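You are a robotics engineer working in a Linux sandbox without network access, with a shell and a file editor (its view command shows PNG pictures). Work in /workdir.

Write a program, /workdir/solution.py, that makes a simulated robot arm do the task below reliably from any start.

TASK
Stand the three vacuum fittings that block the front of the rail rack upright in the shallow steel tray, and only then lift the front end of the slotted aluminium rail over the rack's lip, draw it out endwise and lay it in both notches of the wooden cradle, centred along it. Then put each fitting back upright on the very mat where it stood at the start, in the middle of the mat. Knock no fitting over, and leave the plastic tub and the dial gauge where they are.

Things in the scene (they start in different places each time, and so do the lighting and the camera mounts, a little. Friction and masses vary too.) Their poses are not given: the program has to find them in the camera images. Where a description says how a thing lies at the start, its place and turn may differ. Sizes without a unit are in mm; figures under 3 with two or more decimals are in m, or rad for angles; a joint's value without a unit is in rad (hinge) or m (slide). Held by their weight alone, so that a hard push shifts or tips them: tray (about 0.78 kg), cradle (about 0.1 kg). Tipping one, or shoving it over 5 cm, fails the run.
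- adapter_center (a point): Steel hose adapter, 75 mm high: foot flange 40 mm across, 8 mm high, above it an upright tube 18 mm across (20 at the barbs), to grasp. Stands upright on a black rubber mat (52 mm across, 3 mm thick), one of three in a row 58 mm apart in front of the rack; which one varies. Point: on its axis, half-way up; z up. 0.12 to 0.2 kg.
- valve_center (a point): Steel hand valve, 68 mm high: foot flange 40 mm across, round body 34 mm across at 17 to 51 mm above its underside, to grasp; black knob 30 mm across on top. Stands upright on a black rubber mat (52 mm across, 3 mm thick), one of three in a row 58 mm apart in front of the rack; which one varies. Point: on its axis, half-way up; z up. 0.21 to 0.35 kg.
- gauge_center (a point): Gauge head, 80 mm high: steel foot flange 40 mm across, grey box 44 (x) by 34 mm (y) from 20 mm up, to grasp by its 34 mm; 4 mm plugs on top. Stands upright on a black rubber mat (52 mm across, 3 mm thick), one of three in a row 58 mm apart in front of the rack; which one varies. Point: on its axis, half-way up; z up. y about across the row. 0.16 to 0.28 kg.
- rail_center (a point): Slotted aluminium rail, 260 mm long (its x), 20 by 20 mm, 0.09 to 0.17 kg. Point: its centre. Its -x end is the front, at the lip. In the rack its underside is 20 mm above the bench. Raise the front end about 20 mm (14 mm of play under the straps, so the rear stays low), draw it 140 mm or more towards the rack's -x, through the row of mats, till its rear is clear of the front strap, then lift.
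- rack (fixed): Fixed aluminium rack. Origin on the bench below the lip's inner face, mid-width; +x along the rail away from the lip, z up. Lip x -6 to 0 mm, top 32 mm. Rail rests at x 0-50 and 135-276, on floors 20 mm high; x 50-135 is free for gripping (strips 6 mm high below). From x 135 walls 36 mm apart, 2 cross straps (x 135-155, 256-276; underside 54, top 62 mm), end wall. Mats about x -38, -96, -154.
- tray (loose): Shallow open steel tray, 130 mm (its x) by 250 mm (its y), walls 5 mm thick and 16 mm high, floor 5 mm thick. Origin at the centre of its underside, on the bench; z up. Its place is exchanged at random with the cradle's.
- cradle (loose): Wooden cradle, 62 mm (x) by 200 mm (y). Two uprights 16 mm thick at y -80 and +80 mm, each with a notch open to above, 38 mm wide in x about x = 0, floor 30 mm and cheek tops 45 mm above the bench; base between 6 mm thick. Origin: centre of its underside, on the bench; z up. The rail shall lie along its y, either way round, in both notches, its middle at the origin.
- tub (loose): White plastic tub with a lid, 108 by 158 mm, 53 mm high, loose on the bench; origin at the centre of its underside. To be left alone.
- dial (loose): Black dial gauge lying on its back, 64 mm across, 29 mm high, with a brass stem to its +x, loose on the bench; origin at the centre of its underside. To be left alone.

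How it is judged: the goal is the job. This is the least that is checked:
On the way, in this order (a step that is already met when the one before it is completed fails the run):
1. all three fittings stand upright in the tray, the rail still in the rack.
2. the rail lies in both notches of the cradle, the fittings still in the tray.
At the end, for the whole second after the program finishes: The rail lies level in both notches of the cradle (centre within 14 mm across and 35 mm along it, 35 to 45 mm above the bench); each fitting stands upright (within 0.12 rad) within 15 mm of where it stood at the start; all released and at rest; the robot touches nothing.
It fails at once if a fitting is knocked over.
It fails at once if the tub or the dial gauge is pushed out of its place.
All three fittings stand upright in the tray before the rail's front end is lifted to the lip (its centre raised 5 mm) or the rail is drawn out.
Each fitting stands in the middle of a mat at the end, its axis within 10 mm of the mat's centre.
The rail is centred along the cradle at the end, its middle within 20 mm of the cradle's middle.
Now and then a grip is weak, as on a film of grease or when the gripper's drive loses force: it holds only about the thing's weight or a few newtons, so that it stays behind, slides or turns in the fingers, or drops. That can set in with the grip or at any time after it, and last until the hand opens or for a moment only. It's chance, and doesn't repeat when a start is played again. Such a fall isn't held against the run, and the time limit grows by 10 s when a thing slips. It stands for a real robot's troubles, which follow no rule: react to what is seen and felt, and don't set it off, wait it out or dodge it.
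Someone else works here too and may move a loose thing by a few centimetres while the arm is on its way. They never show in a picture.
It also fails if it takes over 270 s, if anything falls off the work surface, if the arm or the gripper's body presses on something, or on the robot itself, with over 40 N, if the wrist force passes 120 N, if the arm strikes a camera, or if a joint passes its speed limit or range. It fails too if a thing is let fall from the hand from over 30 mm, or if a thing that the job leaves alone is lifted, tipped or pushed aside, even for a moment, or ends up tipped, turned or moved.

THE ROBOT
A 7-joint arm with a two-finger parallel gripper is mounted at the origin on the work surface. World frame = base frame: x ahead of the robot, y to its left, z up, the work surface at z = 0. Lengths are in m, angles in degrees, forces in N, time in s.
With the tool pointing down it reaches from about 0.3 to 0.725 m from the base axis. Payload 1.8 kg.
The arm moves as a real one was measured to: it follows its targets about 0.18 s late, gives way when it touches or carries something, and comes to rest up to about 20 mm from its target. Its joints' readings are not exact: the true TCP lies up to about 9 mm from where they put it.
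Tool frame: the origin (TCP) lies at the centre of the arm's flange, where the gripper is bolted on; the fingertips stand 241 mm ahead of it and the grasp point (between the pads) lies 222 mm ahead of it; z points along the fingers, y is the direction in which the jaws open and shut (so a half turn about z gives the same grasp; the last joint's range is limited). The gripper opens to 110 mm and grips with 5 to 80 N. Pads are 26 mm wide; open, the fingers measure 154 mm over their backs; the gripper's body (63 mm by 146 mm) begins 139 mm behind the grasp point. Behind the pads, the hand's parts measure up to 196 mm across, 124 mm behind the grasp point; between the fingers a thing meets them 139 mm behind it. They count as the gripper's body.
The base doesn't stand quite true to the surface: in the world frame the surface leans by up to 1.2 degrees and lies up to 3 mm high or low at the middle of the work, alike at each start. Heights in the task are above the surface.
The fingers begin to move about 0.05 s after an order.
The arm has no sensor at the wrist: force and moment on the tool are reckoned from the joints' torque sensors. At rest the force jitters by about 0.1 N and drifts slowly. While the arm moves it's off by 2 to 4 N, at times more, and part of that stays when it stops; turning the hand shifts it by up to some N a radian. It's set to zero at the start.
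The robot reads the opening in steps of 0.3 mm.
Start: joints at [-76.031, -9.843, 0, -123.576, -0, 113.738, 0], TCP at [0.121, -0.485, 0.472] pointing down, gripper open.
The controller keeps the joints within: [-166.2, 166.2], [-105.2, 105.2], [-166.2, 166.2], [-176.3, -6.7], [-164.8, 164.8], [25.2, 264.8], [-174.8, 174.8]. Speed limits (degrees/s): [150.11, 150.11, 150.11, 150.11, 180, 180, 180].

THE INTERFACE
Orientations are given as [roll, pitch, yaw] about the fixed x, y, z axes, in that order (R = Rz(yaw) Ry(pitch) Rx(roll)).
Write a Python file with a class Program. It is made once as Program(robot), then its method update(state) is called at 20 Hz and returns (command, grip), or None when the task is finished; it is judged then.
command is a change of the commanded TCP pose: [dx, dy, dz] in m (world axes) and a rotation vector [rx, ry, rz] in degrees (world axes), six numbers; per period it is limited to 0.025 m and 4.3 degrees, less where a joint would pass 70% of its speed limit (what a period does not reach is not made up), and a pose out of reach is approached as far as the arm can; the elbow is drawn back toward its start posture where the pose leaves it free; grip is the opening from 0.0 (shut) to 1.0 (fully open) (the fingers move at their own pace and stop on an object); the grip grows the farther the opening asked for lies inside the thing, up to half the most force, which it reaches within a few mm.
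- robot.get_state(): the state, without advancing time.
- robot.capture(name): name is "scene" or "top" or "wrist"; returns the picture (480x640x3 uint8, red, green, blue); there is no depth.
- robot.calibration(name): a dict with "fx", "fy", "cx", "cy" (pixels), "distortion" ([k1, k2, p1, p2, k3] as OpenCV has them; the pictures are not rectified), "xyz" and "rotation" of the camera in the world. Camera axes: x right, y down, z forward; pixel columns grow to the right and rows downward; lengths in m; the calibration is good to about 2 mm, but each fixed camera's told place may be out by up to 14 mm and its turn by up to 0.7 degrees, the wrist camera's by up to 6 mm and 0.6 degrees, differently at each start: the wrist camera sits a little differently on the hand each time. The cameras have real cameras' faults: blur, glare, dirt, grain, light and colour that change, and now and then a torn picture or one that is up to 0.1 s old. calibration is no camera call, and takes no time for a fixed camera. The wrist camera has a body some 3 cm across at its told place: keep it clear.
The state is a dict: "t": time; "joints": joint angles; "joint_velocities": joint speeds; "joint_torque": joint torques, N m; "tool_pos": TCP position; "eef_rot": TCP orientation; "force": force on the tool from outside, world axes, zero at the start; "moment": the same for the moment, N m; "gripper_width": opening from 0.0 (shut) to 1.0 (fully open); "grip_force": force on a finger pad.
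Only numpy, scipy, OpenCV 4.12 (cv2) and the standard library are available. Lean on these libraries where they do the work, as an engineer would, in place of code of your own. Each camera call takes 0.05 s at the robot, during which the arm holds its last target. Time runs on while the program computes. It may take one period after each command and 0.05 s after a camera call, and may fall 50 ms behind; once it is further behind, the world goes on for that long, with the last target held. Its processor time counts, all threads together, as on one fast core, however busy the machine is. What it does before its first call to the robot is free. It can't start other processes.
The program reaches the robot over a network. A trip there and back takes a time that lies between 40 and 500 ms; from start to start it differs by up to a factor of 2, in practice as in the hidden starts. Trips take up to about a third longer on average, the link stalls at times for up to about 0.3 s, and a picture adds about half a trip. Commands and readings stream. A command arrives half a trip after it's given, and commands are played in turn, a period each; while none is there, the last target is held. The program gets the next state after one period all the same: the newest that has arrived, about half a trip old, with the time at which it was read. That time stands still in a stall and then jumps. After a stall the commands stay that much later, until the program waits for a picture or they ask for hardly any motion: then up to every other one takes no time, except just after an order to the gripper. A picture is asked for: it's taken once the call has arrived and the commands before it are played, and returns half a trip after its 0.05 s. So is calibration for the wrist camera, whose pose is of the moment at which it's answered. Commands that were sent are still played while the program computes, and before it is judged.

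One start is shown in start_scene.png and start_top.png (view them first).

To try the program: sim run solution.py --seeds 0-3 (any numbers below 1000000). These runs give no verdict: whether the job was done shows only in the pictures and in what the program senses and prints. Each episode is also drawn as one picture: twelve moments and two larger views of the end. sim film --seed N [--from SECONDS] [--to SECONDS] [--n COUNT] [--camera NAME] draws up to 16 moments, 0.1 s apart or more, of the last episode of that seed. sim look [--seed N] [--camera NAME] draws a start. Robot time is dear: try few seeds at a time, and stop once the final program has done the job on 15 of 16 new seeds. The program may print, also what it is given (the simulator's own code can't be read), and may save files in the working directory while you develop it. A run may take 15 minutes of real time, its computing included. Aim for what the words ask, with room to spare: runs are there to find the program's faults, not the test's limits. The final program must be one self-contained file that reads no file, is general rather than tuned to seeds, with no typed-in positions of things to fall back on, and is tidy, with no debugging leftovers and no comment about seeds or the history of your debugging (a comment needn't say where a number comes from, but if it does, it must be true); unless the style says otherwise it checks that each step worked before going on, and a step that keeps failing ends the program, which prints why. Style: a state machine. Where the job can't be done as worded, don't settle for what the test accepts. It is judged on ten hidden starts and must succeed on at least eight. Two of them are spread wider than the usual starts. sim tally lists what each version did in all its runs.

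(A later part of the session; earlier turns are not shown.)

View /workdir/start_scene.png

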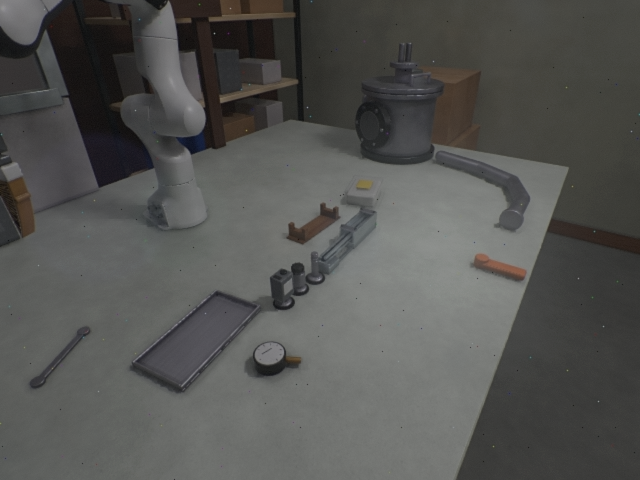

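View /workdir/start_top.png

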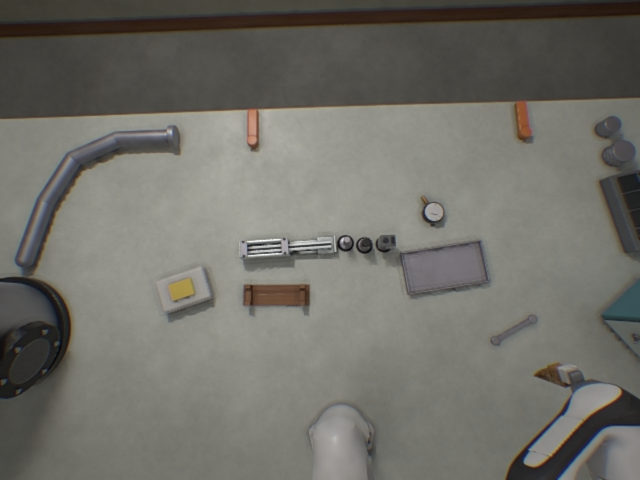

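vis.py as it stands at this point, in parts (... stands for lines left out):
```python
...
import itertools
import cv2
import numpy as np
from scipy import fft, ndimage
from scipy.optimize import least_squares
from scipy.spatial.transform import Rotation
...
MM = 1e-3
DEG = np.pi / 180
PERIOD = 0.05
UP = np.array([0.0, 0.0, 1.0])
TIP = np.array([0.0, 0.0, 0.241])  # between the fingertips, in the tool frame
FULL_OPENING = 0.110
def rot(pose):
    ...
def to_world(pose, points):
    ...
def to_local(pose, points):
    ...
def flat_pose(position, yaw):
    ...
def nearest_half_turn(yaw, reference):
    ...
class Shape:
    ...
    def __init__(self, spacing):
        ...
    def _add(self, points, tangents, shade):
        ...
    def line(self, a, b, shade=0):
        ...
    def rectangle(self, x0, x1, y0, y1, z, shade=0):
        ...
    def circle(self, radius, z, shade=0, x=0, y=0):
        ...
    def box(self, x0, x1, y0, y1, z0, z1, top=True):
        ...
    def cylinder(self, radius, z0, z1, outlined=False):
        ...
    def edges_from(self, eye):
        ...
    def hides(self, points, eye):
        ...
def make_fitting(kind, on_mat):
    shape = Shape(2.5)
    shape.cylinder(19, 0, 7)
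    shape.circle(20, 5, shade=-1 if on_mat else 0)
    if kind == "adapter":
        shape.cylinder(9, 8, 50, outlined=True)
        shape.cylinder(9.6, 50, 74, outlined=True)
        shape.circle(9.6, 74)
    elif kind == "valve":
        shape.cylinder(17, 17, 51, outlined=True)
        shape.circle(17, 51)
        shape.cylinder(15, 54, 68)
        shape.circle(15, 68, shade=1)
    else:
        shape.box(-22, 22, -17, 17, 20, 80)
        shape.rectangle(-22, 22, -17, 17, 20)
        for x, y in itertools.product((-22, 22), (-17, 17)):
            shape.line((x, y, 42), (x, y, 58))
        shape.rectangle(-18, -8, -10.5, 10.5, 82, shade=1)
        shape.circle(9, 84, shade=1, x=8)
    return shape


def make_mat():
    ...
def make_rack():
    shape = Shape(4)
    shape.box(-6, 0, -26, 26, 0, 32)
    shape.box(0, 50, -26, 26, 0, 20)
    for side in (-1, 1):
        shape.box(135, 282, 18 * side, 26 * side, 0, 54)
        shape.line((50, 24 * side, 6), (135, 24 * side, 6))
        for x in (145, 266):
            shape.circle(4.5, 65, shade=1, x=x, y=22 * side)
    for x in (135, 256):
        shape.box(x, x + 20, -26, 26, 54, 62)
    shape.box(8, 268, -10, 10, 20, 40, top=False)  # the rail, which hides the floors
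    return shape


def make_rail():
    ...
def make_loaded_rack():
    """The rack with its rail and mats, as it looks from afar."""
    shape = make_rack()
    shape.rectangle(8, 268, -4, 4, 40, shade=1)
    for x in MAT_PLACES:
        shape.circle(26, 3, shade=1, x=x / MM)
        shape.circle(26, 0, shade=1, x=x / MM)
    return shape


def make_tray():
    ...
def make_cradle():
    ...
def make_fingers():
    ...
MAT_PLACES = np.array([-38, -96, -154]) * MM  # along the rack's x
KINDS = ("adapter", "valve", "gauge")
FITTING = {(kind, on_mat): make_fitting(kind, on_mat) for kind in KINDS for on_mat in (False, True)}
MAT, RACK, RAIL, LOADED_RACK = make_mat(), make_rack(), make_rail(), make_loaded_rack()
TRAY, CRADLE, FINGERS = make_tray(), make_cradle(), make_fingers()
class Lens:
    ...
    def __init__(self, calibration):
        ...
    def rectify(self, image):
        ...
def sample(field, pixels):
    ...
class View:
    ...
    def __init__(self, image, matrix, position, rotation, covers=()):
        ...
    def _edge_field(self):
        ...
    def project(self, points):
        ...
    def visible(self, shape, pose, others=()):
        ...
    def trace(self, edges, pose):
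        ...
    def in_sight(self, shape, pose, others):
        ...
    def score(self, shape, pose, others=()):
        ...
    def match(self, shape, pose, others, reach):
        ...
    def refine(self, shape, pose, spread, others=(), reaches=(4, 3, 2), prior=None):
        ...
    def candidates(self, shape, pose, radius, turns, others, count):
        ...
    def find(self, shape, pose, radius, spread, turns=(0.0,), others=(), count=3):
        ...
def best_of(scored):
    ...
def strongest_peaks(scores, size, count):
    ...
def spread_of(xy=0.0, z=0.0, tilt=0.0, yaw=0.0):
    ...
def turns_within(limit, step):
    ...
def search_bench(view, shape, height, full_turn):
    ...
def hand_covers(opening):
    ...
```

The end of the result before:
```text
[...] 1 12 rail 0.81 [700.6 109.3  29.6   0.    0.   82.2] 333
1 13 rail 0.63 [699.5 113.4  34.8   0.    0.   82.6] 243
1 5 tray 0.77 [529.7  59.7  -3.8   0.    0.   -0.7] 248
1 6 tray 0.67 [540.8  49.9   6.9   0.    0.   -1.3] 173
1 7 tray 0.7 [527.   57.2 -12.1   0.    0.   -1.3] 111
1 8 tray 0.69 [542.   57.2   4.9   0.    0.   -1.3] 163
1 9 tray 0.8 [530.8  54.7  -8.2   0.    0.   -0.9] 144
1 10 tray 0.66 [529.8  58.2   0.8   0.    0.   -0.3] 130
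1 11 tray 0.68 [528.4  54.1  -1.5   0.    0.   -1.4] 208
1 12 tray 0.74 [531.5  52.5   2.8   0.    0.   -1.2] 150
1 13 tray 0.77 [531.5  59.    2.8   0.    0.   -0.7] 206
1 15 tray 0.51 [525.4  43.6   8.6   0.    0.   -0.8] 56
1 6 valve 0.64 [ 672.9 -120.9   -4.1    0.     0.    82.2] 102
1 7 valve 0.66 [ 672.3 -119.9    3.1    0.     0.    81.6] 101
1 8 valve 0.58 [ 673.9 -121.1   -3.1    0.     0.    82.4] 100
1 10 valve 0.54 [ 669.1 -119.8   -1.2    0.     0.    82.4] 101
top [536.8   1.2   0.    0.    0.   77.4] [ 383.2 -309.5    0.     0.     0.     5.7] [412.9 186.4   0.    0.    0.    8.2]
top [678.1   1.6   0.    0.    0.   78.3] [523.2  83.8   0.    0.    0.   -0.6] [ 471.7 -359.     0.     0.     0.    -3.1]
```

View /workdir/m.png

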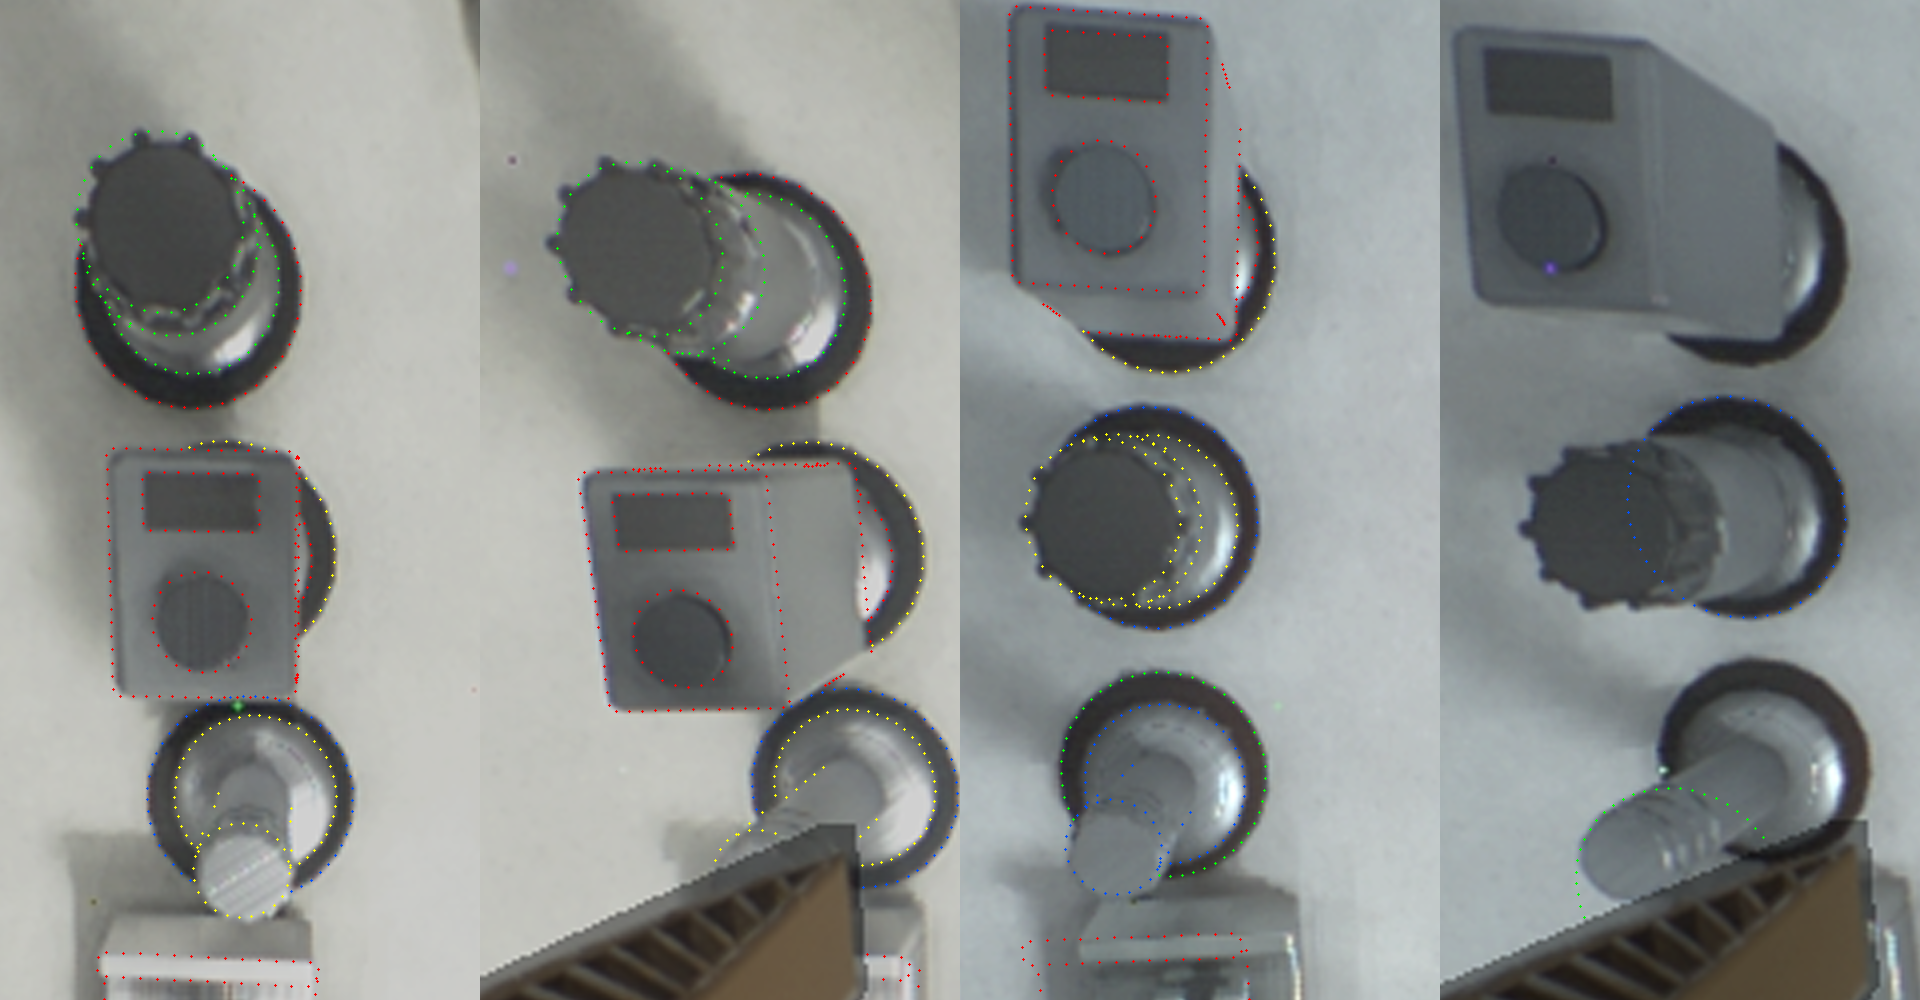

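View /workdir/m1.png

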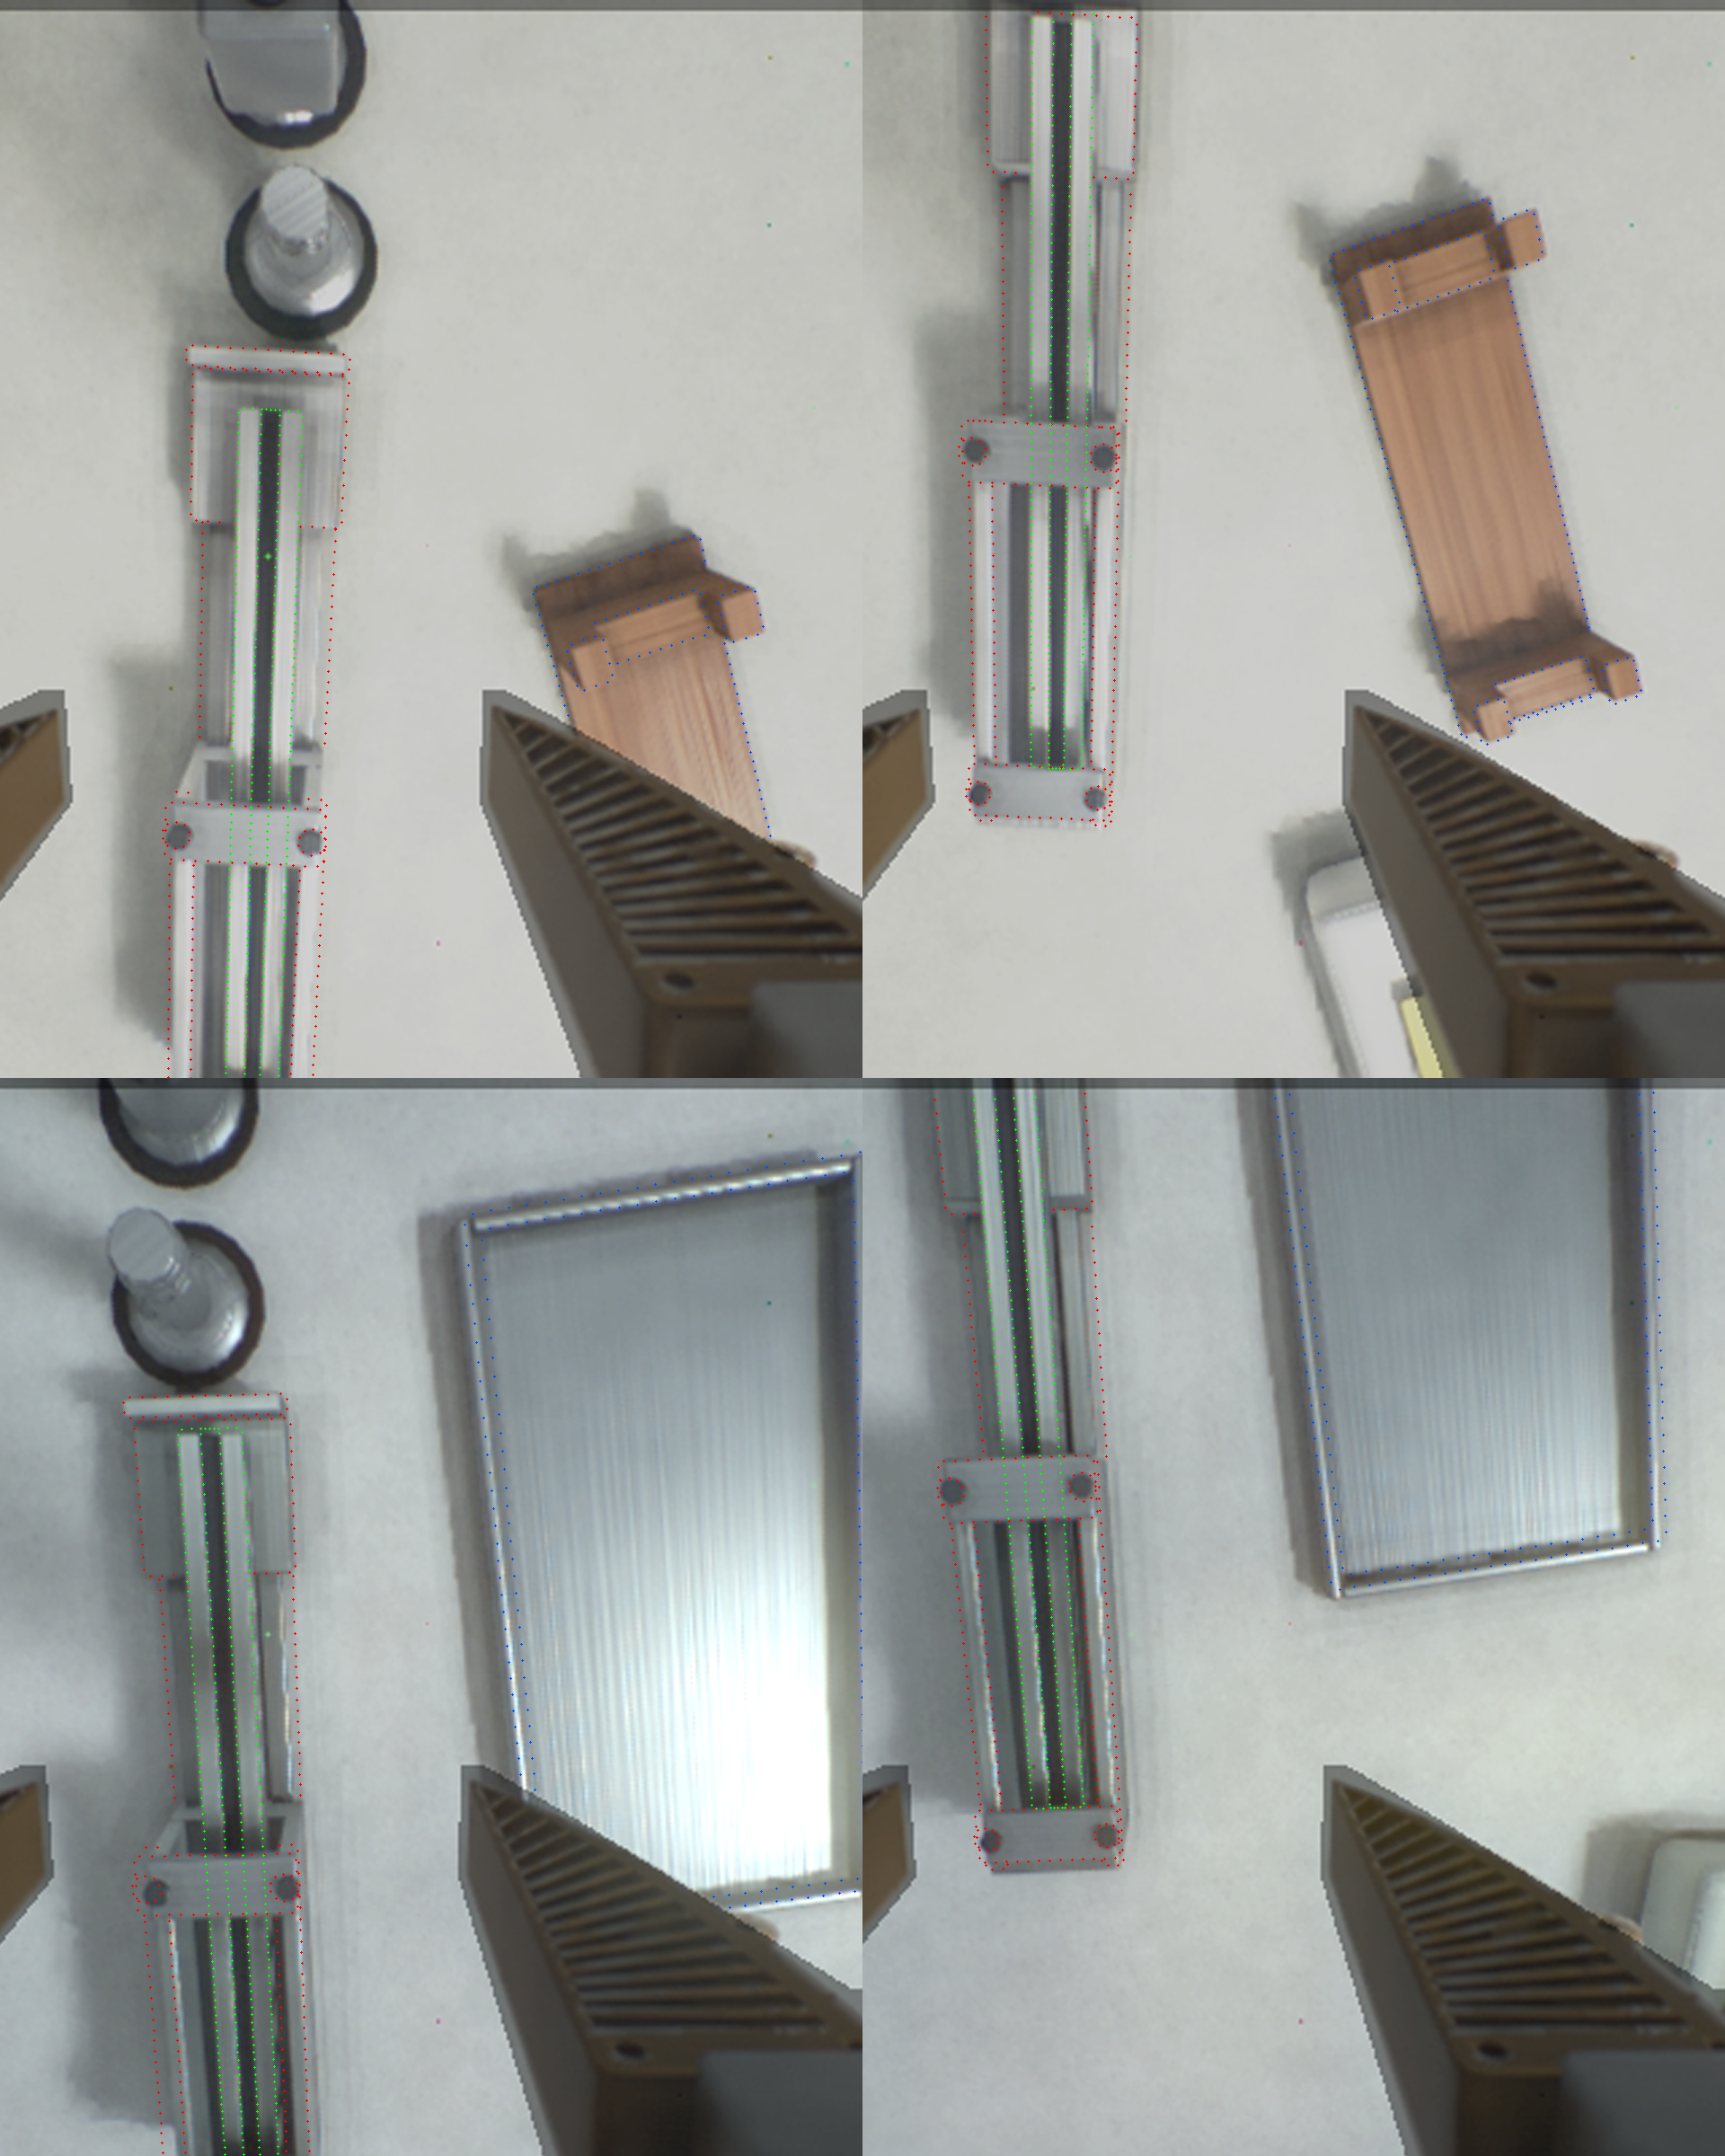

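```bash
cd /workdir; python3 - <<'E'
s=open('vis.py').read()
s=s.replace('-26, 26','-24, 24').replace('135, 282, 18 * side, 26 * side','135, 280, 18 * side, 24 * side').replace('circle(4.5, 65, shade=1, x=x, y=22','circle(4, 64, shade=1, x=x, y=21')
s=s.replace('cylinder(15, 54, 68)','cylinder(13.5, 54, 68)').replace('circle(15, 68','circle(13.7, 68').replace('cylinder(9.6, 50','cylinder(9.3, 50').replace('circle(9.6, 74)','circle(9.1, 74)')
s=s.replace('''        shape.circle(26, 0, shade=1, x=x / MM)
''','')
open('vis.py','w').write(s)
E
cat > arm.py <<'E'


# ---------------------------------------------------------------------------------- arm

LINKS = [(0, 0.333, 0), (0, 0, -90), (0, 0.316, 90), (0.0825, 0, 90),
         (-0.0825, 0.384, -90), (0, 0, 90), (0.088, 0.107, 90)]  # modified DH: a, d, alpha
START_JOINTS = np.array([-76.031, -9.843, 0, -123.576, 0, 113.738, 0]) * DEG
ELBOW_RETURN = 0.03  # per period

# The arm acts as springs about its target that have to overcome friction and a steady bias.
JOINT_SPRINGS = np.diag([40.0, 30, 50, 25, 35, 25, 10])
TOOL_SPRINGS = np.diag([400.0, 400, 400, 15, 15, 15])
JOINT_FRICTION = np.array([0.55, 0.9, 0.55, 0.78, 0.65, 0.72, 0.32])
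JOINT_BIAS = np.array([0, -1.5, 0, 1.08, 0, 0.25, -0.06])


def kinematics(joints):
    """The flange's position, rotation and Jacobian."""
    frame, frames = np.eye(4), []
    for (a, d, alpha), angle in zip(LINKS, joints):
        ca, sa, c, s = np.cos(alpha * DEG), np.sin(alpha * DEG), np.cos(angle), np.sin(angle)
        frame = frame @ [[c, -s, 0, a], [s * ca, c * ca, -sa, -d * sa], [s * sa, c * sa, ca, d * ca], [0, 0, 0, 1]]
        frames.append(frame)
    axes, origins = np.array(frames)[:, :3, 2], np.array(frames)[:, :3, 3]
    return origins[-1], frame[:3, :3], np.hstack([np.cross(axes, origins[-1] - origins), axes]).T


def turn_between(start, end):
    return Rotation.from_matrix(end @ start.T).as_rotvec()


def turned(rotation, turn):
    return Rotation.from_rotvec(turn).as_matrix() @ rotation


def pointing_down(yaw):
    return rot([0, 0, 0, np.pi, 0, yaw])


class Trouble(Exception):
    """A step did not work."""


class Arm:
    """Moves the fingertips. Its generator methods yield one command per period."""

    def __init__(self, state, trip):
        self.trip = trip
        self.history = []  # (time, tip, force)
        self.sense(state)
        self.joints = START_JOINTS.copy()
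        self.sent_position, self.sent_rotation, _ = kinematics(self.joints)
        self.aim, self.aim_rotation = self.sent_position + self.sent_rotation @ TIP, self.sent_rotation
        self.trim = np.zeros(6)
        self.sliding = np.zeros(7)  # -1 to 1: the way each joint last moved
        self.load = 0.0
        self.opening = FULL_OPENING
        self.watch = None  # called every period; may raise Trouble

    def sense(self, state):
        self.state, self.time = state, state["t"]
        self.pose = np.r_[state["tool_pos"], np.radians(state["eef_rot"])]
        self.rotation = rot(self.pose)
        self.tip = self.pose[:3] + self.rotation @ TIP
        self.width = state["gripper_width"] * FULL_OPENING
        if not self.history or self.time > self.history[-1][0]:
            self.history = self.history[-3:] + [(self.time, self.tip, np.asarray(state["force"]))]

    def force(self):
        return np.mean([force for _, _, force in self.history], axis=0)

    def speed(self):
        then, tip, _ = self.history[0]
        return np.linalg.norm(self.tip - tip) / max(self.time - then, PERIOD)

    def step(self):
        """One period's command: the aim plus the spring stretch needed to get there."""
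        if self.watch:
            self.watch()
        rotation = turned(self.aim_rotation, self.trim[3:])
        position = self.aim + self.trim[:3] - rotation @ TIP
        now, now_rotation, jacobian = kinematics(self.joints)
        inverse = jacobian.T @ np.linalg.inv(jacobian @ jacobian.T + 1e-5 * np.eye(6))
        change = inverse @ np.r_[position - now, turn_between(now_rotation, rotation)]
        change -= (np.eye(7) - inverse @ jacobian)[:, 2] * self.joints[2] * ELBOW_RETURN
        self.joints += change.clip(-0.1, 0.1)
        self.sliding += (change / (0.1 * DEG)).clip(-0.7, 0.7)
        self.sliding = self.sliding.clip(-1, 1)
        torque = JOINT_FRICTION * self.sliding + JOINT_BIAS + jacobian[2] * self.load
        stretch = jacobian @ np.linalg.solve(JOINT_SPRINGS + jacobian.T @ TOOL_SPRINGS @ jacobian, torque)
        shift = position + stretch[:3] - self.sent_position
        turn = turn_between(self.sent_rotation, turned(rotation, stretch[3:]))
        share = 1 / max(1, np.linalg.norm(shift) / 0.024, np.linalg.norm(turn) / (4 * DEG))
        self.sent_position = self.sent_position + share * shift
        self.sent_rotation = turned(self.sent_rotation, share * turn)
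        return share * np.r_[shift, turn / DEG]

    def move(self, *legs):
        """Follow legs of (tip, rotation, top speed); each starts while the one before is ending."""
        tip, rotation = self.aim, self.aim_rotation
        origin, plan, end, duration = (tip, rotation), [], 0.0, 0.0
        for goal, goal_rotation, speed in legs:
            shift, turn = goal - tip, turn_between(rotation, goal_rotation)
            distance, last = np.linalg.norm(shift), duration
            duration = max(0.2, 1.57 * distance / speed, np.sqrt(distance / 0.14), np.linalg.norm(turn) / (35 * DEG))
            start = end - 0.3 * min(last, duration)
            plan.append((start, duration, shift, turn))
            tip, rotation, end = goal, goal_rotation, start + duration
        for t in np.arange(1, np.ceil(end / PERIOD) + 1) * PERIOD:
            tip, rotation = origin
            for start, duration, shift, turn in plan:
                share = (1 - np.cos(np.pi * np.clip((t - start) / duration, 0, 1))) / 2
                tip, rotation = tip + share * shift, turned(rotation, share * turn)
            self.aim, self.aim_rotation = tip, rotation
            yield self.step()

    def wait(self, least, most=0.0, until=lambda: True):
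        """Hold the aim. The times count from when the last command reaches the robot."""
        start = self.time + self.trip
        while self.time < start + least or (self.time < start + most and not until()):
            yield self.step()

    def settle(self, speed=5 * MM):
        yield from self.wait(0.35, 1.6, lambda: self.speed() < speed)

    def home_in(self, tolerance, tries=3):
        """Come to rest, and trim the aim until the tip is within tolerance (mm, tool axes) of it."""
        yield from self.settle()
        for _ in range(tries):
            miss = np.r_[self.aim - self.tip, turn_between(self.rotation, self.aim_rotation)]
            if np.all(np.abs(miss[:3] @ self.rotation) < np.multiply(tolerance, MM)) and np.abs(miss[3:]).max() < DEG:
                return
            for _ in range(3):
                self.trim = (self.trim + 0.8 * miss / 3).clip(-0.015, 0.015)
                yield self.step()
            yield from self.settle()

    def relax(self):
        """Aim at where the arm is, so that it stops pushing."""
        self.aim, self.aim_rotation = self.tip, self.rotation
        for _ in range(3):
            self.sliding[:] = 0
            yield self.step()

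    def open_to(self, opening):
        self.opening, self.load = opening, 0.0
        yield from self.wait(0, 1.5, lambda: abs(self.width - opening) < 4 * MM)

    def close(self):
        self.opening = 0.0
        yield from self.wait(0.1, 1.5, lambda: self.state["grip_force"] > 25)
        for _ in range(2):
            yield self.step()
E
cat > prog.py <<'E'


# ---------------------------------------------------------------------------------- the job

HOVER = 105 * MM  # fingertips above the bench when the empty hand travels and looks
CARRY = 100 * MM  # a carried thing's underside above the bench
GRIP_HEIGHT = 17 * MM  # fingertips above a fitting's underside
RAIL_GRIP_DEPTH = 6 * MM  # fingertips below the rail's axis
MAT_TOP, TRAY_FLOOR = 3 * MM, 5 * MM
WIDTH = {"adapter": 19 * MM, "valve": 34 * MM, "gauge": 34 * MM, "rail": 20 * MM}
WEIGHT = {"adapter": 1.6, "valve": 2.7, "gauge": 2.2, "rail": 1.3}
SEEN = 0.4  # the least score that counts as having seen a thing


class Thing:
    """A fitting or the rail, as last seen."""

    def __init__(self, kind, pose, mat=None):
        self.kind, self.pose, self.mat = kind, pose, mat
        self.slot = None  # its place in the tray's frame


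def distance_xy(a, b):
    return float(np.hypot(a[0] - b[0], a[1] - b[1]))


def at_height(point, z):
    return np.array([point[0], point[1], z])


class Program:
    def __init__(self, robot):
        self.robot = robot
        before = robot.get_state()["t"]
        for _ in range(3):
            calibration = robot.calibration("wrist")
        state = robot.get_state()
        self.arm = Arm(state, trip=float(np.clip((state["t"] - before) / 2.5, 0.05, 0.6)))
        self.lens = Lens(calibration)
        self.told_mount = (to_local(self.arm.pose, calibration["xyz"]),
                           self.arm.rotation.T @ rot(np.r_[0, 0, 0, np.radians(calibration["rotation"])]))
        self.finger_fits = []
        self.start_yaw = self.arm.pose[5]
        self.bench = 0.0
        self.steps = self.run()

    def update(self, state):
        self.arm.sense(state)
        command = next(self.steps, None)
        return None if command is None else (command, self.arm.opening / FULL_OPENING)

    def say(self, *a):
        print(f"{self.arm.time:.1f}", *a)

    def look(self):
        image = self.lens.rectify(self.robot.capture("wrist"))
        arm = self.arm
        arm.sense(self.robot.get_state())
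        if len(self.finger_fits) < 5 and arm.width > FULL_OPENING - 0.5 * MM:
            score, fit = View(image, self.lens.matrix, *self.told_mount).find(
                FINGERS, np.zeros(6), 10 * MM, spread_of(4, 4, 0.3, 0.3))
            if score > 0.7:
                self.finger_fits.append(fit)
        error = np.median(self.finger_fits, axis=0)
        return View(image, self.lens.matrix, to_world(arm.pose, to_local(error, self.told_mount[0])),
                    arm.rotation @ rot(error).T @ self.told_mount[1],
                    [to_world(arm.pose, cover) for cover in hand_covers(arm.width)])

    def along(self, yaw):
        return pointing_down(nearest_half_turn(yaw, self.start_yaw))

    def hover(self, point, rotation, height=HOVER):
        yield from self.arm.move((at_height(point, self.bench + height), rotation, 0.35))
        yield from self.arm.settle()

    def find(self, name, view, *a, **k):
        s, p = view.find(*a, **k)
        self.say(name, round(s, 2), np.r_[p[:3] * 1e3, p[3:] / DEG].round(1).tolist())
        return p

    def set_down(self, tip, R):
        arm = self.arm
        yield from arm.move((at_height(tip, arm.aim[2]), R, .2), (tip + .045 * UP, R, .2))
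        yield from arm.home_in((3, 3, 5), 1)
        yield from arm.move((tip + .010 * UP, R, .1))
        yield from arm.home_in((2, 2, 3))
        f = arm.force()
        self.look()
        yield from arm.move((tip - .008 * UP, R, .035))
        yield from arm.settle()
        self.say('touch', ((arm.tip - tip) * 1e3).round(1), (arm.force() - f).round(1), arm.state['grip_force'])
        yield from arm.relax()
        yield from arm.open_to(.058)
        yield from arm.move((at_height(arm.aim, self.bench + HOVER), R, .2))
        arm.opening = FULL_OPENING
        yield from arm.settle()

    def pick(self, f, on_mat):
        arm = self.arm
        R = self.along(f.pose[5])
        yield from self.hover(f.pose, R)
        g = f.kind == 'gauge'
        f.pose = self.find('pre ' + f.kind, self.look(), FITTING[f.kind, on_mat], f.pose, .045, spread_of(10, 0, 0, 8 * g))
        R = self.along(f.pose[5])
        arm.opening = .058
        tip = f.pose[:3] + GRIP_HEIGHT * UP
        yield from arm.move((at_height(tip, arm.aim[2]), R, .1), (tip, R, .15))
        yield from arm.home_in((3, 1.5, 3))
        self.find('low', self.look(), FITTING[f.kind, on_mat], f.pose, .01, spread_of(10, 0, 0, 8 * g))
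        yield from arm.close()
        self.say('closed', round(arm.width * 1e3, 1), arm.state['grip_force'], ((arm.tip - tip) * 1e3).round(1), arm.force().round(1))
        arm.load = WEIGHT[f.kind]
        yield from arm.move((at_height(tip, self.bench + CARRY + GRIP_HEIGHT), R, .15))

    def in_hand(self, v, f):
        g = flat_pose(self.arm.tip - GRIP_HEIGHT * UP, self.arm.pose[5] + np.pi)
        p = self.find('held', v, FITTING[f.kind, False], g, .008, spread_of(5, 5, 0, 0))
        self.say('   off', ((p - g)[:3] * 1e3).round(1), self.arm.state['grip_force'], self.arm.force().round(1))

    def run(self):
        arm = self.arm
        self.say('trip', arm.trip)
        c = self.robot.calibration("top")
        lens = Lens(c)
        v = View(lens.rectify(self.robot.capture("top")), lens.matrix, np.asarray(c["xyz"]), rot(np.r_[0, 0, 0, np.radians(c["rotation"])]))
        rack, tray, cradle = [search_bench(v, *a)[0][1] for a in ((LOADED_RACK, .03, True), (TRAY, .015, False), (CRADLE, .015, False))]
        self.look()
        R = self.along(rack[5])
        yield from self.hover(to_world(rack, [.14, 0, 0]), R, .14)
        rack = self.find('rack', self.look(), RACK, rack, .07, spread_of(10, 8, .7, 3), turns_within(4, 2))
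        self.bench = rack[2]
        R = self.along(rack[5])
        yield from self.hover(to_world(rack, [-.025, 0.0, 0]), R, .13)
        v = self.look()
        fits = [{k: v.find(FITTING[k, True], flat_pose(to_world(rack, [x, 0, MAT_TOP]), rack[5]), .018, spread_of(10, 0, 0, 8 * (k == 'gauge'))) for k in KINDS} for x in MAT_PLACES]
        self.say([{k: round(f[k][0], 2) for k in f} for f in fits])
        order = max(itertools.permutations(KINDS), key=lambda o: sum(f[k][0] for f, k in zip(fits, o)))
        F = [Thing(k, f[k][1]) for f, k in zip(fits, order)]
        for f in F:
            f.mat = self.find('mat', v, MAT, flat_pose(f.pose[:3] - MAT_TOP * UP, f.pose[5]), .01, spread_of(10), others=[(FITTING[o.kind, True], o.pose) for o in F])
        slots = sorted(([0, y, TRAY_FLOOR] for y in (-.068, 0, .068)), key=lambda s: distance_xy(to_world(tray, s), F[1].mat))
        for f, s in list(zip(F, slots))[::-1]:
            yield from self.pick(f, True)
            R = self.along(tray[5] + np.pi / 2)
            yield from self.hover(tray[:3] - .02 * R[:, 0], R, CARRY + GRIP_HEIGHT)
            v = self.look()
            self.in_hand(v, f)
            tray[2] = self.bench
            tray = self.find('tray', v, TRAY, tray, .05, spread_of(10, 0, 0, 3), turns_within(6, 2))
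            R = self.along(tray[5] + np.pi / 2)
            yield from self.set_down(to_world(tray, s) + GRIP_HEIGHT * UP, R)
            f.pose = flat_pose(to_world(tray, s), arm.pose[5] + np.pi)
            self.say('want', (f.pose[:3] * 1e3).round(1))
            f.pose = self.find('post', self.look(), FITTING[f.kind, False], f.pose, .02, spread_of(10, 0, 0, 8 * (f.kind == 'gauge')))
        R = self.along(rack[5])
        yield from self.hover(to_world(rack, [.11, 0, 0]), R)
        v = self.look()
        rack = self.find('rack', v, RACK, rack, .01, spread_of(10, 8, .7, 3))
        rail = self.find('rail', v, RAIL, np.r_[to_world(rack, [.138, 0, .03]), rack[3:]], .01, spread_of(10, 0, 0, 3), turns_within(3, 1))
        R = self.along(rail[5])
        s = .112 - to_local(rack, rail[:3])[0]
        tip = to_world(rail, [s, 0, -RAIL_GRIP_DEPTH])
        arm.opening = .05
        yield from arm.move((at_height(tip, arm.aim[2]), R, .1), (tip, R, .12))
        yield from arm.home_in((3, 1.5, 1.5))
        v = self.look()
        self.find('rack', v, RACK, rack, .005, spread_of(10, 8, .7, 3))
        yield from arm.close()
        self.say('closed', round(arm.width * 1e3, 1), arm.state['grip_force'], ((arm.tip - tip) * 1e3).round(1), arm.force().round(1))
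        arm.load = 1.3
        up = np.r_[0, 0, 0, rack[3], rack[4] + 3.9 * DEG, rack[5]]
        up[:3] = to_world(rack, [to_local(rack, rail[:3])[0] + .13, 0, .0305]) - rot(up)[:, 0] * .13
        R2 = turned(self.along(rack[5]), rot(rack)[:, 1] * 3.9 * DEG)
        tip = to_world(up, [s, 0, -RAIL_GRIP_DEPTH])
        yield from arm.move((tip, R2, .02))
        yield from arm.home_in((3, 2, 1.5))
        self.look()
        tip = tip - rot(up)[:, 0] * .152
        yield from arm.move((tip, R2, .07))
        yield from arm.settle()
        self.look()
        yield from arm.move((at_height(tip, self.bench + CARRY), R, .15))
        R = self.along(cradle[5] + np.pi / 2)
        yield from self.hover(cradle[:3] - .04 * R[:, 0], R, CARRY + .01)
        cradle = self.find('cradle', self.look(), CRADLE, cradle, .05, spread_of(10, 5, 0, 3), turns_within(6, 2))
        R = self.along(cradle[5] + np.pi / 2)
        yield from self.set_down(cradle[:3] - s * R[:, 0] + (.04 - RAIL_GRIP_DEPTH) * UP, R)
        v = self.look()
        rail = self.find('rail', v, RAIL, flat_pose(cradle[:3] + .04 * UP, cradle[5] + np.pi / 2), .02, spread_of(10, 0, 0, 3), turns_within(3, 1))
        self.find('cradle', v, CRADLE, cradle, .02, spread_of(10, 5, 0, 3), others=[(RAIL, rail)])
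        for f in F:
            yield from self.pick(f, False)
            R = self.along(f.mat[5])
            yield from self.hover(f.mat[:3] - .06 * R[:, 0], R, CARRY + GRIP_HEIGHT)
            v = self.look()
            self.in_hand(v, f)
            f.mat = self.find('mat', v, MAT, f.mat, .01, spread_of(10))
            yield from self.set_down(f.mat[:3] + (MAT_TOP + GRIP_HEIGHT) * UP, R)
            v = self.look()
            f.pose = self.find('post', v, FITTING[f.kind, True], f.mat + [0, 0, MAT_TOP, 0, 0, 0], .02, spread_of(10, 0, 0, 8 * (f.kind == 'gauge')))
            self.find('mat', v, MAT, f.mat, .01, spread_of(10), others=[(FITTING[f.kind, True], f.pose)])
E
cat > logwrap.py <<'E'


import pickle as _pk, traceback as _tb
_P = Program
class _R:
    def __init__(s, r): s.r = r; s.pics = []
    def get_state(s): return s.r.get_state()
    def calibration(s, n): return s.r.calibration(n)
    def capture(s, n):
        I = s.r.capture(n); s.pics.append((n, I, s.r.get_state())); return I
_FITS = []; _VIEWS = []
_vi = View.__init__; _vf = View.find
def _init(s, image, matrix, position, rotation, covers=()):
    _vi(s, image, matrix, position, rotation, covers); s.id = None
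    if len(covers): s.id = len(_VIEWS); _VIEWS.append((image, matrix, position, rotation, covers, _ME.arm.time))
def _find(s, shape, *a, **k):
    o = _vf(s, shape, *a, **k)
    if s.id is not None:
        n = [k for k, v in list(globals().items()) + list(FITTING.items()) + [(('LYING', k), v) for k, v in globals().get('LYING', {}).items()] if v is shape]
        _FITS.append((s.id, n[0] if n else None, o[0], o[1].copy(), np.array(a[0])))
    return o
View.__init__ = _init; View.find = _find
class Program(_P):
    def __init__(s, r):
        global _ME; _ME = s
        s._n = int(abs(r.calibration('top')['xyz'][0]) * 1e8) % 100000; print('log', s._n)
        s._log = []; s._r = _R(r); s._np = 0; _P.__init__(s, s._r)
    def _dump(s):
        with open(f'd/r{s._n}.pk', 'ab' if s._np else 'wb') as f:
            _pk.dump((s._log, [p for p in s._r.pics if p[0] != 'wrist'], _VIEWS[getattr(s, '_nv', 0):], list(_FITS), {n: s._r.calibration(n) for n in ('top', 'scene')}), f)
        s._np += 1; s._nv = len(_VIEWS); s._log = []; s._r.pics.clear(); _FITS.clear()
    def update(s, st):
        try: o = _P.update(s, st)
        except Exception: print(_tb.format_exc()); o = None
        a = s.arm
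        s._log.append((st, a.aim.copy(), a.aim_rotation, a.trim.copy(), a.opening, a.joints.copy(), a.sliding.copy(), a.sent_position, a.sent_rotation, a.load))
        if o is None or len(s._log) >= 10: s._dump()
        return o
E
cat vis.py arm.py prog.py logwrap.py > dev.py; time sim run dev.py --seeds 2
```

```text
seed 2: ran (155.86 s, 1.68 s of it while the program computed)
  peaks (forces smoothed over 0.04 s; joint_speed as a share of its limit): {'wrist_N': 9.49, 'joint_speed': 0.41}; upsets: ['tray was moved 19 mm at 20.3 s']
  printed:
    log 6158
    0.8 trip 0.33332
    7.9 rack 0.61 [693.8, 35.3, -1.7, 0.6, -0.1, 86.4]
    10.9 [{'adapter': 0.19, 'valve': 0.25, 'gauge': 0.71}, {'adapter': 0.7, 'valve': 0.45, 'gauge': 0.28}, {'adapter': 0.38, 'valve': 0.66, 'gauge': 0.29}]
    10.9 mat 0.97 [688.9, -3.4, -1.7, 0.0, 0.0, 83.2]
    10.9 mat 0.98 [694.7, -65.1, -1.8, 0.0, 0.0, 86.4]
    10.9 mat 0.97 [694.3, -122.8, -1.9, 0.0, 0.0, 86.4]
    13.7 pre valve 0.57 [691.3, -118.9, 1.1, 0.0, 0.0, 86.4]
    17.1 low 0.5 [692.1, -116.3, 1.1, 0.0, 0.0, 86.4]
    17.8 closed 31.1 39.98991901986301 [-0.2 -0.5  2. ] [-0.1 -0.9 -1. ]
    22.2 held 0.53 [489.1, 163.5, 108.7, 0.0, 0.0, 98.0]
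    22.2    off [-0.1 -0.4  7.8] 39.98927623964846 [ 0.7 -0.7 -3.9]
    22.2 tray 0.69 [501.5, 137.7, -1.7, 0.0, 0.0, 8.3]
    27.6 touch [ 1.   0.6 -0.5] [-1.1 -1.3  5.6] 39.98048228211701
    30.1 want [491.6 205.    3.3]
    30.6 post 0.62 [493.7, 205.4, 3.3, 0.0, 0.0, 98.2]
    34.3 pre adapter 0.59 [694.0, -62.2, 1.2, 0.0, 0.0, 86.4]
    36.6 low 0.55 [694.4, -59.6, 1.2, 0.0, 0.0, 86.4]
    37.2 closed 15.4 45.02051397218111 [ 1.6 -0.1  1. ] [ 0.5 -0.9 -1. ]
    41.8 held 0.69 [499.5, 159.0, 98.4, 0.0, 0.0, 97.9]
    41.8    off [ 0.5  2.7 -2.9] 45.020529678512275 [-0.3  0.2 -3.2]
    41.8 tray 0.74 [501.3, 137.8, -1.7, 0.0, 0.0, 8.2]
    47.1 touch [ 0.8  0.3 -3.1] [ 1.5 -1.3  1.7] 45.114248693633954
    49.5 want [501.3 137.8   3.3]
    50.1 post 0.55 [503.0, 138.8, 3.3, 0.0, 0.0, 98.0]
    53.0 pre gauge 0.63 [688.1, 0.2, 1.3, 0.0, 0.0, 82.6]
    55.3 low 0.57 [688.5, 2.2, 1.3, 0.0, 0.0, 82.0]
    55.9 closed 31.8 39.93542267089822 [ 0.4 -0.  -0.9] [-1.7 -2.1  1.4]
    59.8 held 0.41 [499.1, 157.4, 107.0, 0.0, 0.0, 97.6]
    59.8    off [-0.1  0.7  4.7] 39.9371148750555 [ 0.8 -0.7 -2.7]
    59.8 tray 0.68 [501.3, 137.3, -1.7, 0.0, 0.0, 8.2]
    66.3 touch [ 1.   1.4 -3.4] [1.8 0.4 0.1] 39.94689667279317
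    68.5 want [510.9  70.    3.3]
    69.1 post 0.58 [512.7, 70.5, 3.3, 0.0, 0.0, 98.4]
    71.9 rack 0.64 [694.3, 33.8, 4.8, 0.2, 1.0, 86.7]
    71.9 rail 0.7 [702.1, 179.3, 32.4, 0.2, 1.0, 86.2]
    74.5 rack 0.46 [693.9, 35.7, 5.3, -0.1, 0.9, 86.6]
    75.1 closed 17.8 39.92411408020416 [0.4 2.6 0.5] [-0.5  0.2  1.2]
    87.0 cradle 0.71 [395.4, -402.1, 2.7, 0.0, 0.0, 2.0]
    92.4 touch [ 1.9 -0.8 -5.1] [-0.4 -1.8 -0.5] 0.0
    95.4 rail 0.14 [375.1, -390.7, 42.7, 0.0, 0.0, 92.9]
    95.4 cradle 0.78 [394.4, -401.9, 0.9, 0.0, 0.0, 2.0]
    99.4 pre gauge 0.63 [512.8, 70.4, 3.3, 0.0, 0.0, 98.4]
    101.8 low 0.44 [512.6, 72.8, 3.3, 0.0, 0.0, 98.6]
    102.4 closed 31.4 39.990336813702214 [-0.6 -1.1 -3.1] [-0.4 -1.1  0.1]
    106.3 held 0.35 [698.0, 58.0, 104.0, 0.0, 0.0, 83.4]
    106.3    off [0.4 1.7 5.6] 39.99054198724565 [-0.6 -1.  -1.5]
    106.3 mat 0.97 [689.3, -3.7, -1.7, 0.0, 0.0, 83.2]
    112.6 touch [ 0.5  1.1 -0.6] [-1.   1.4  4.5] 39.98989188877749
    115.5 post 0.6 [690.0, -0.8, 1.3, 0.0, 0.0, 82.9]
    115.5 mat 0.94 [688.8, -2.6, -1.7, 0.0, 0.0, 83.2]
    118.3 pre adapter 0.53 [503.1, 138.9, 3.3, 0.0, 0.0, 98.0]
    121.6 low 0.51 [502.5, 141.3, 3.3, 0.0, 0.0, 98.0]
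    122.2 closed 14.0 39.98860379114603 [-0.1  1.   0.1] [-0.3  0.2 -0.6]
    126.1 held 0.5 [700.2, -7.9, 100.9, 0.0, 0.0, 86.6]
    126.1    off [-0.4 -1.5  0.2] 39.989249298084815 [-0.9 -1.4 -2.4]
    126.1 mat 0.98 [694.3, -63.4, -1.8, 0.0, 0.0, 86.4]
    131.7 touch [0.8 0.5 2.4] [-1.9  1.9  6.4] 39.99279749564266
    134.6 post 0.61 [695.7, -64.5, 1.2, 0.0, 0.0, 86.4]
    134.6 mat 0.95 [693.9, -63.2, -1.8, 0.0, 0.0, 86.4]
    137.9 pre valve 0.63 [493.7, 205.3, 3.3, 0.0, 0.0, 98.2]
    140.3 low 0.47 [492.9, 207.9, 3.3, 0.0, 0.0, 98.2]
    140.9 closed 30.0 39.98601478702699 [ 0.1  0.4 -0.1] [-0.7 -1.4  0.3]
    145.9 held 0.36 [701.5, -61.3, 102.4, 0.0, 0.0, 86.5]
    145.9    off [1.5 0.8 2.9] 39.993231011903845 [-0.7 -1.2 -3.2]
    145.9 mat 0.98 [693.4, -120.6, -1.9, 0.0, 0.0, 86.4]
    151.6 touch [0.9 0.7 2.3] [-4.2  0.6  7.2] 39.97269251405367
    154.4 post 0.61 [694.8, -119.5, 1.1, 0.0, 0.0, 86.4]
    154.4 mat 0.97 [692.9, -119.4, -1.9, 0.0, 0.0, 86.4]
seed 2 drawn, picture: /workdir/pics/film_5_2.png
1 run

real	2m48.371s
user	0m0.034s
sys	0m0.014s
```

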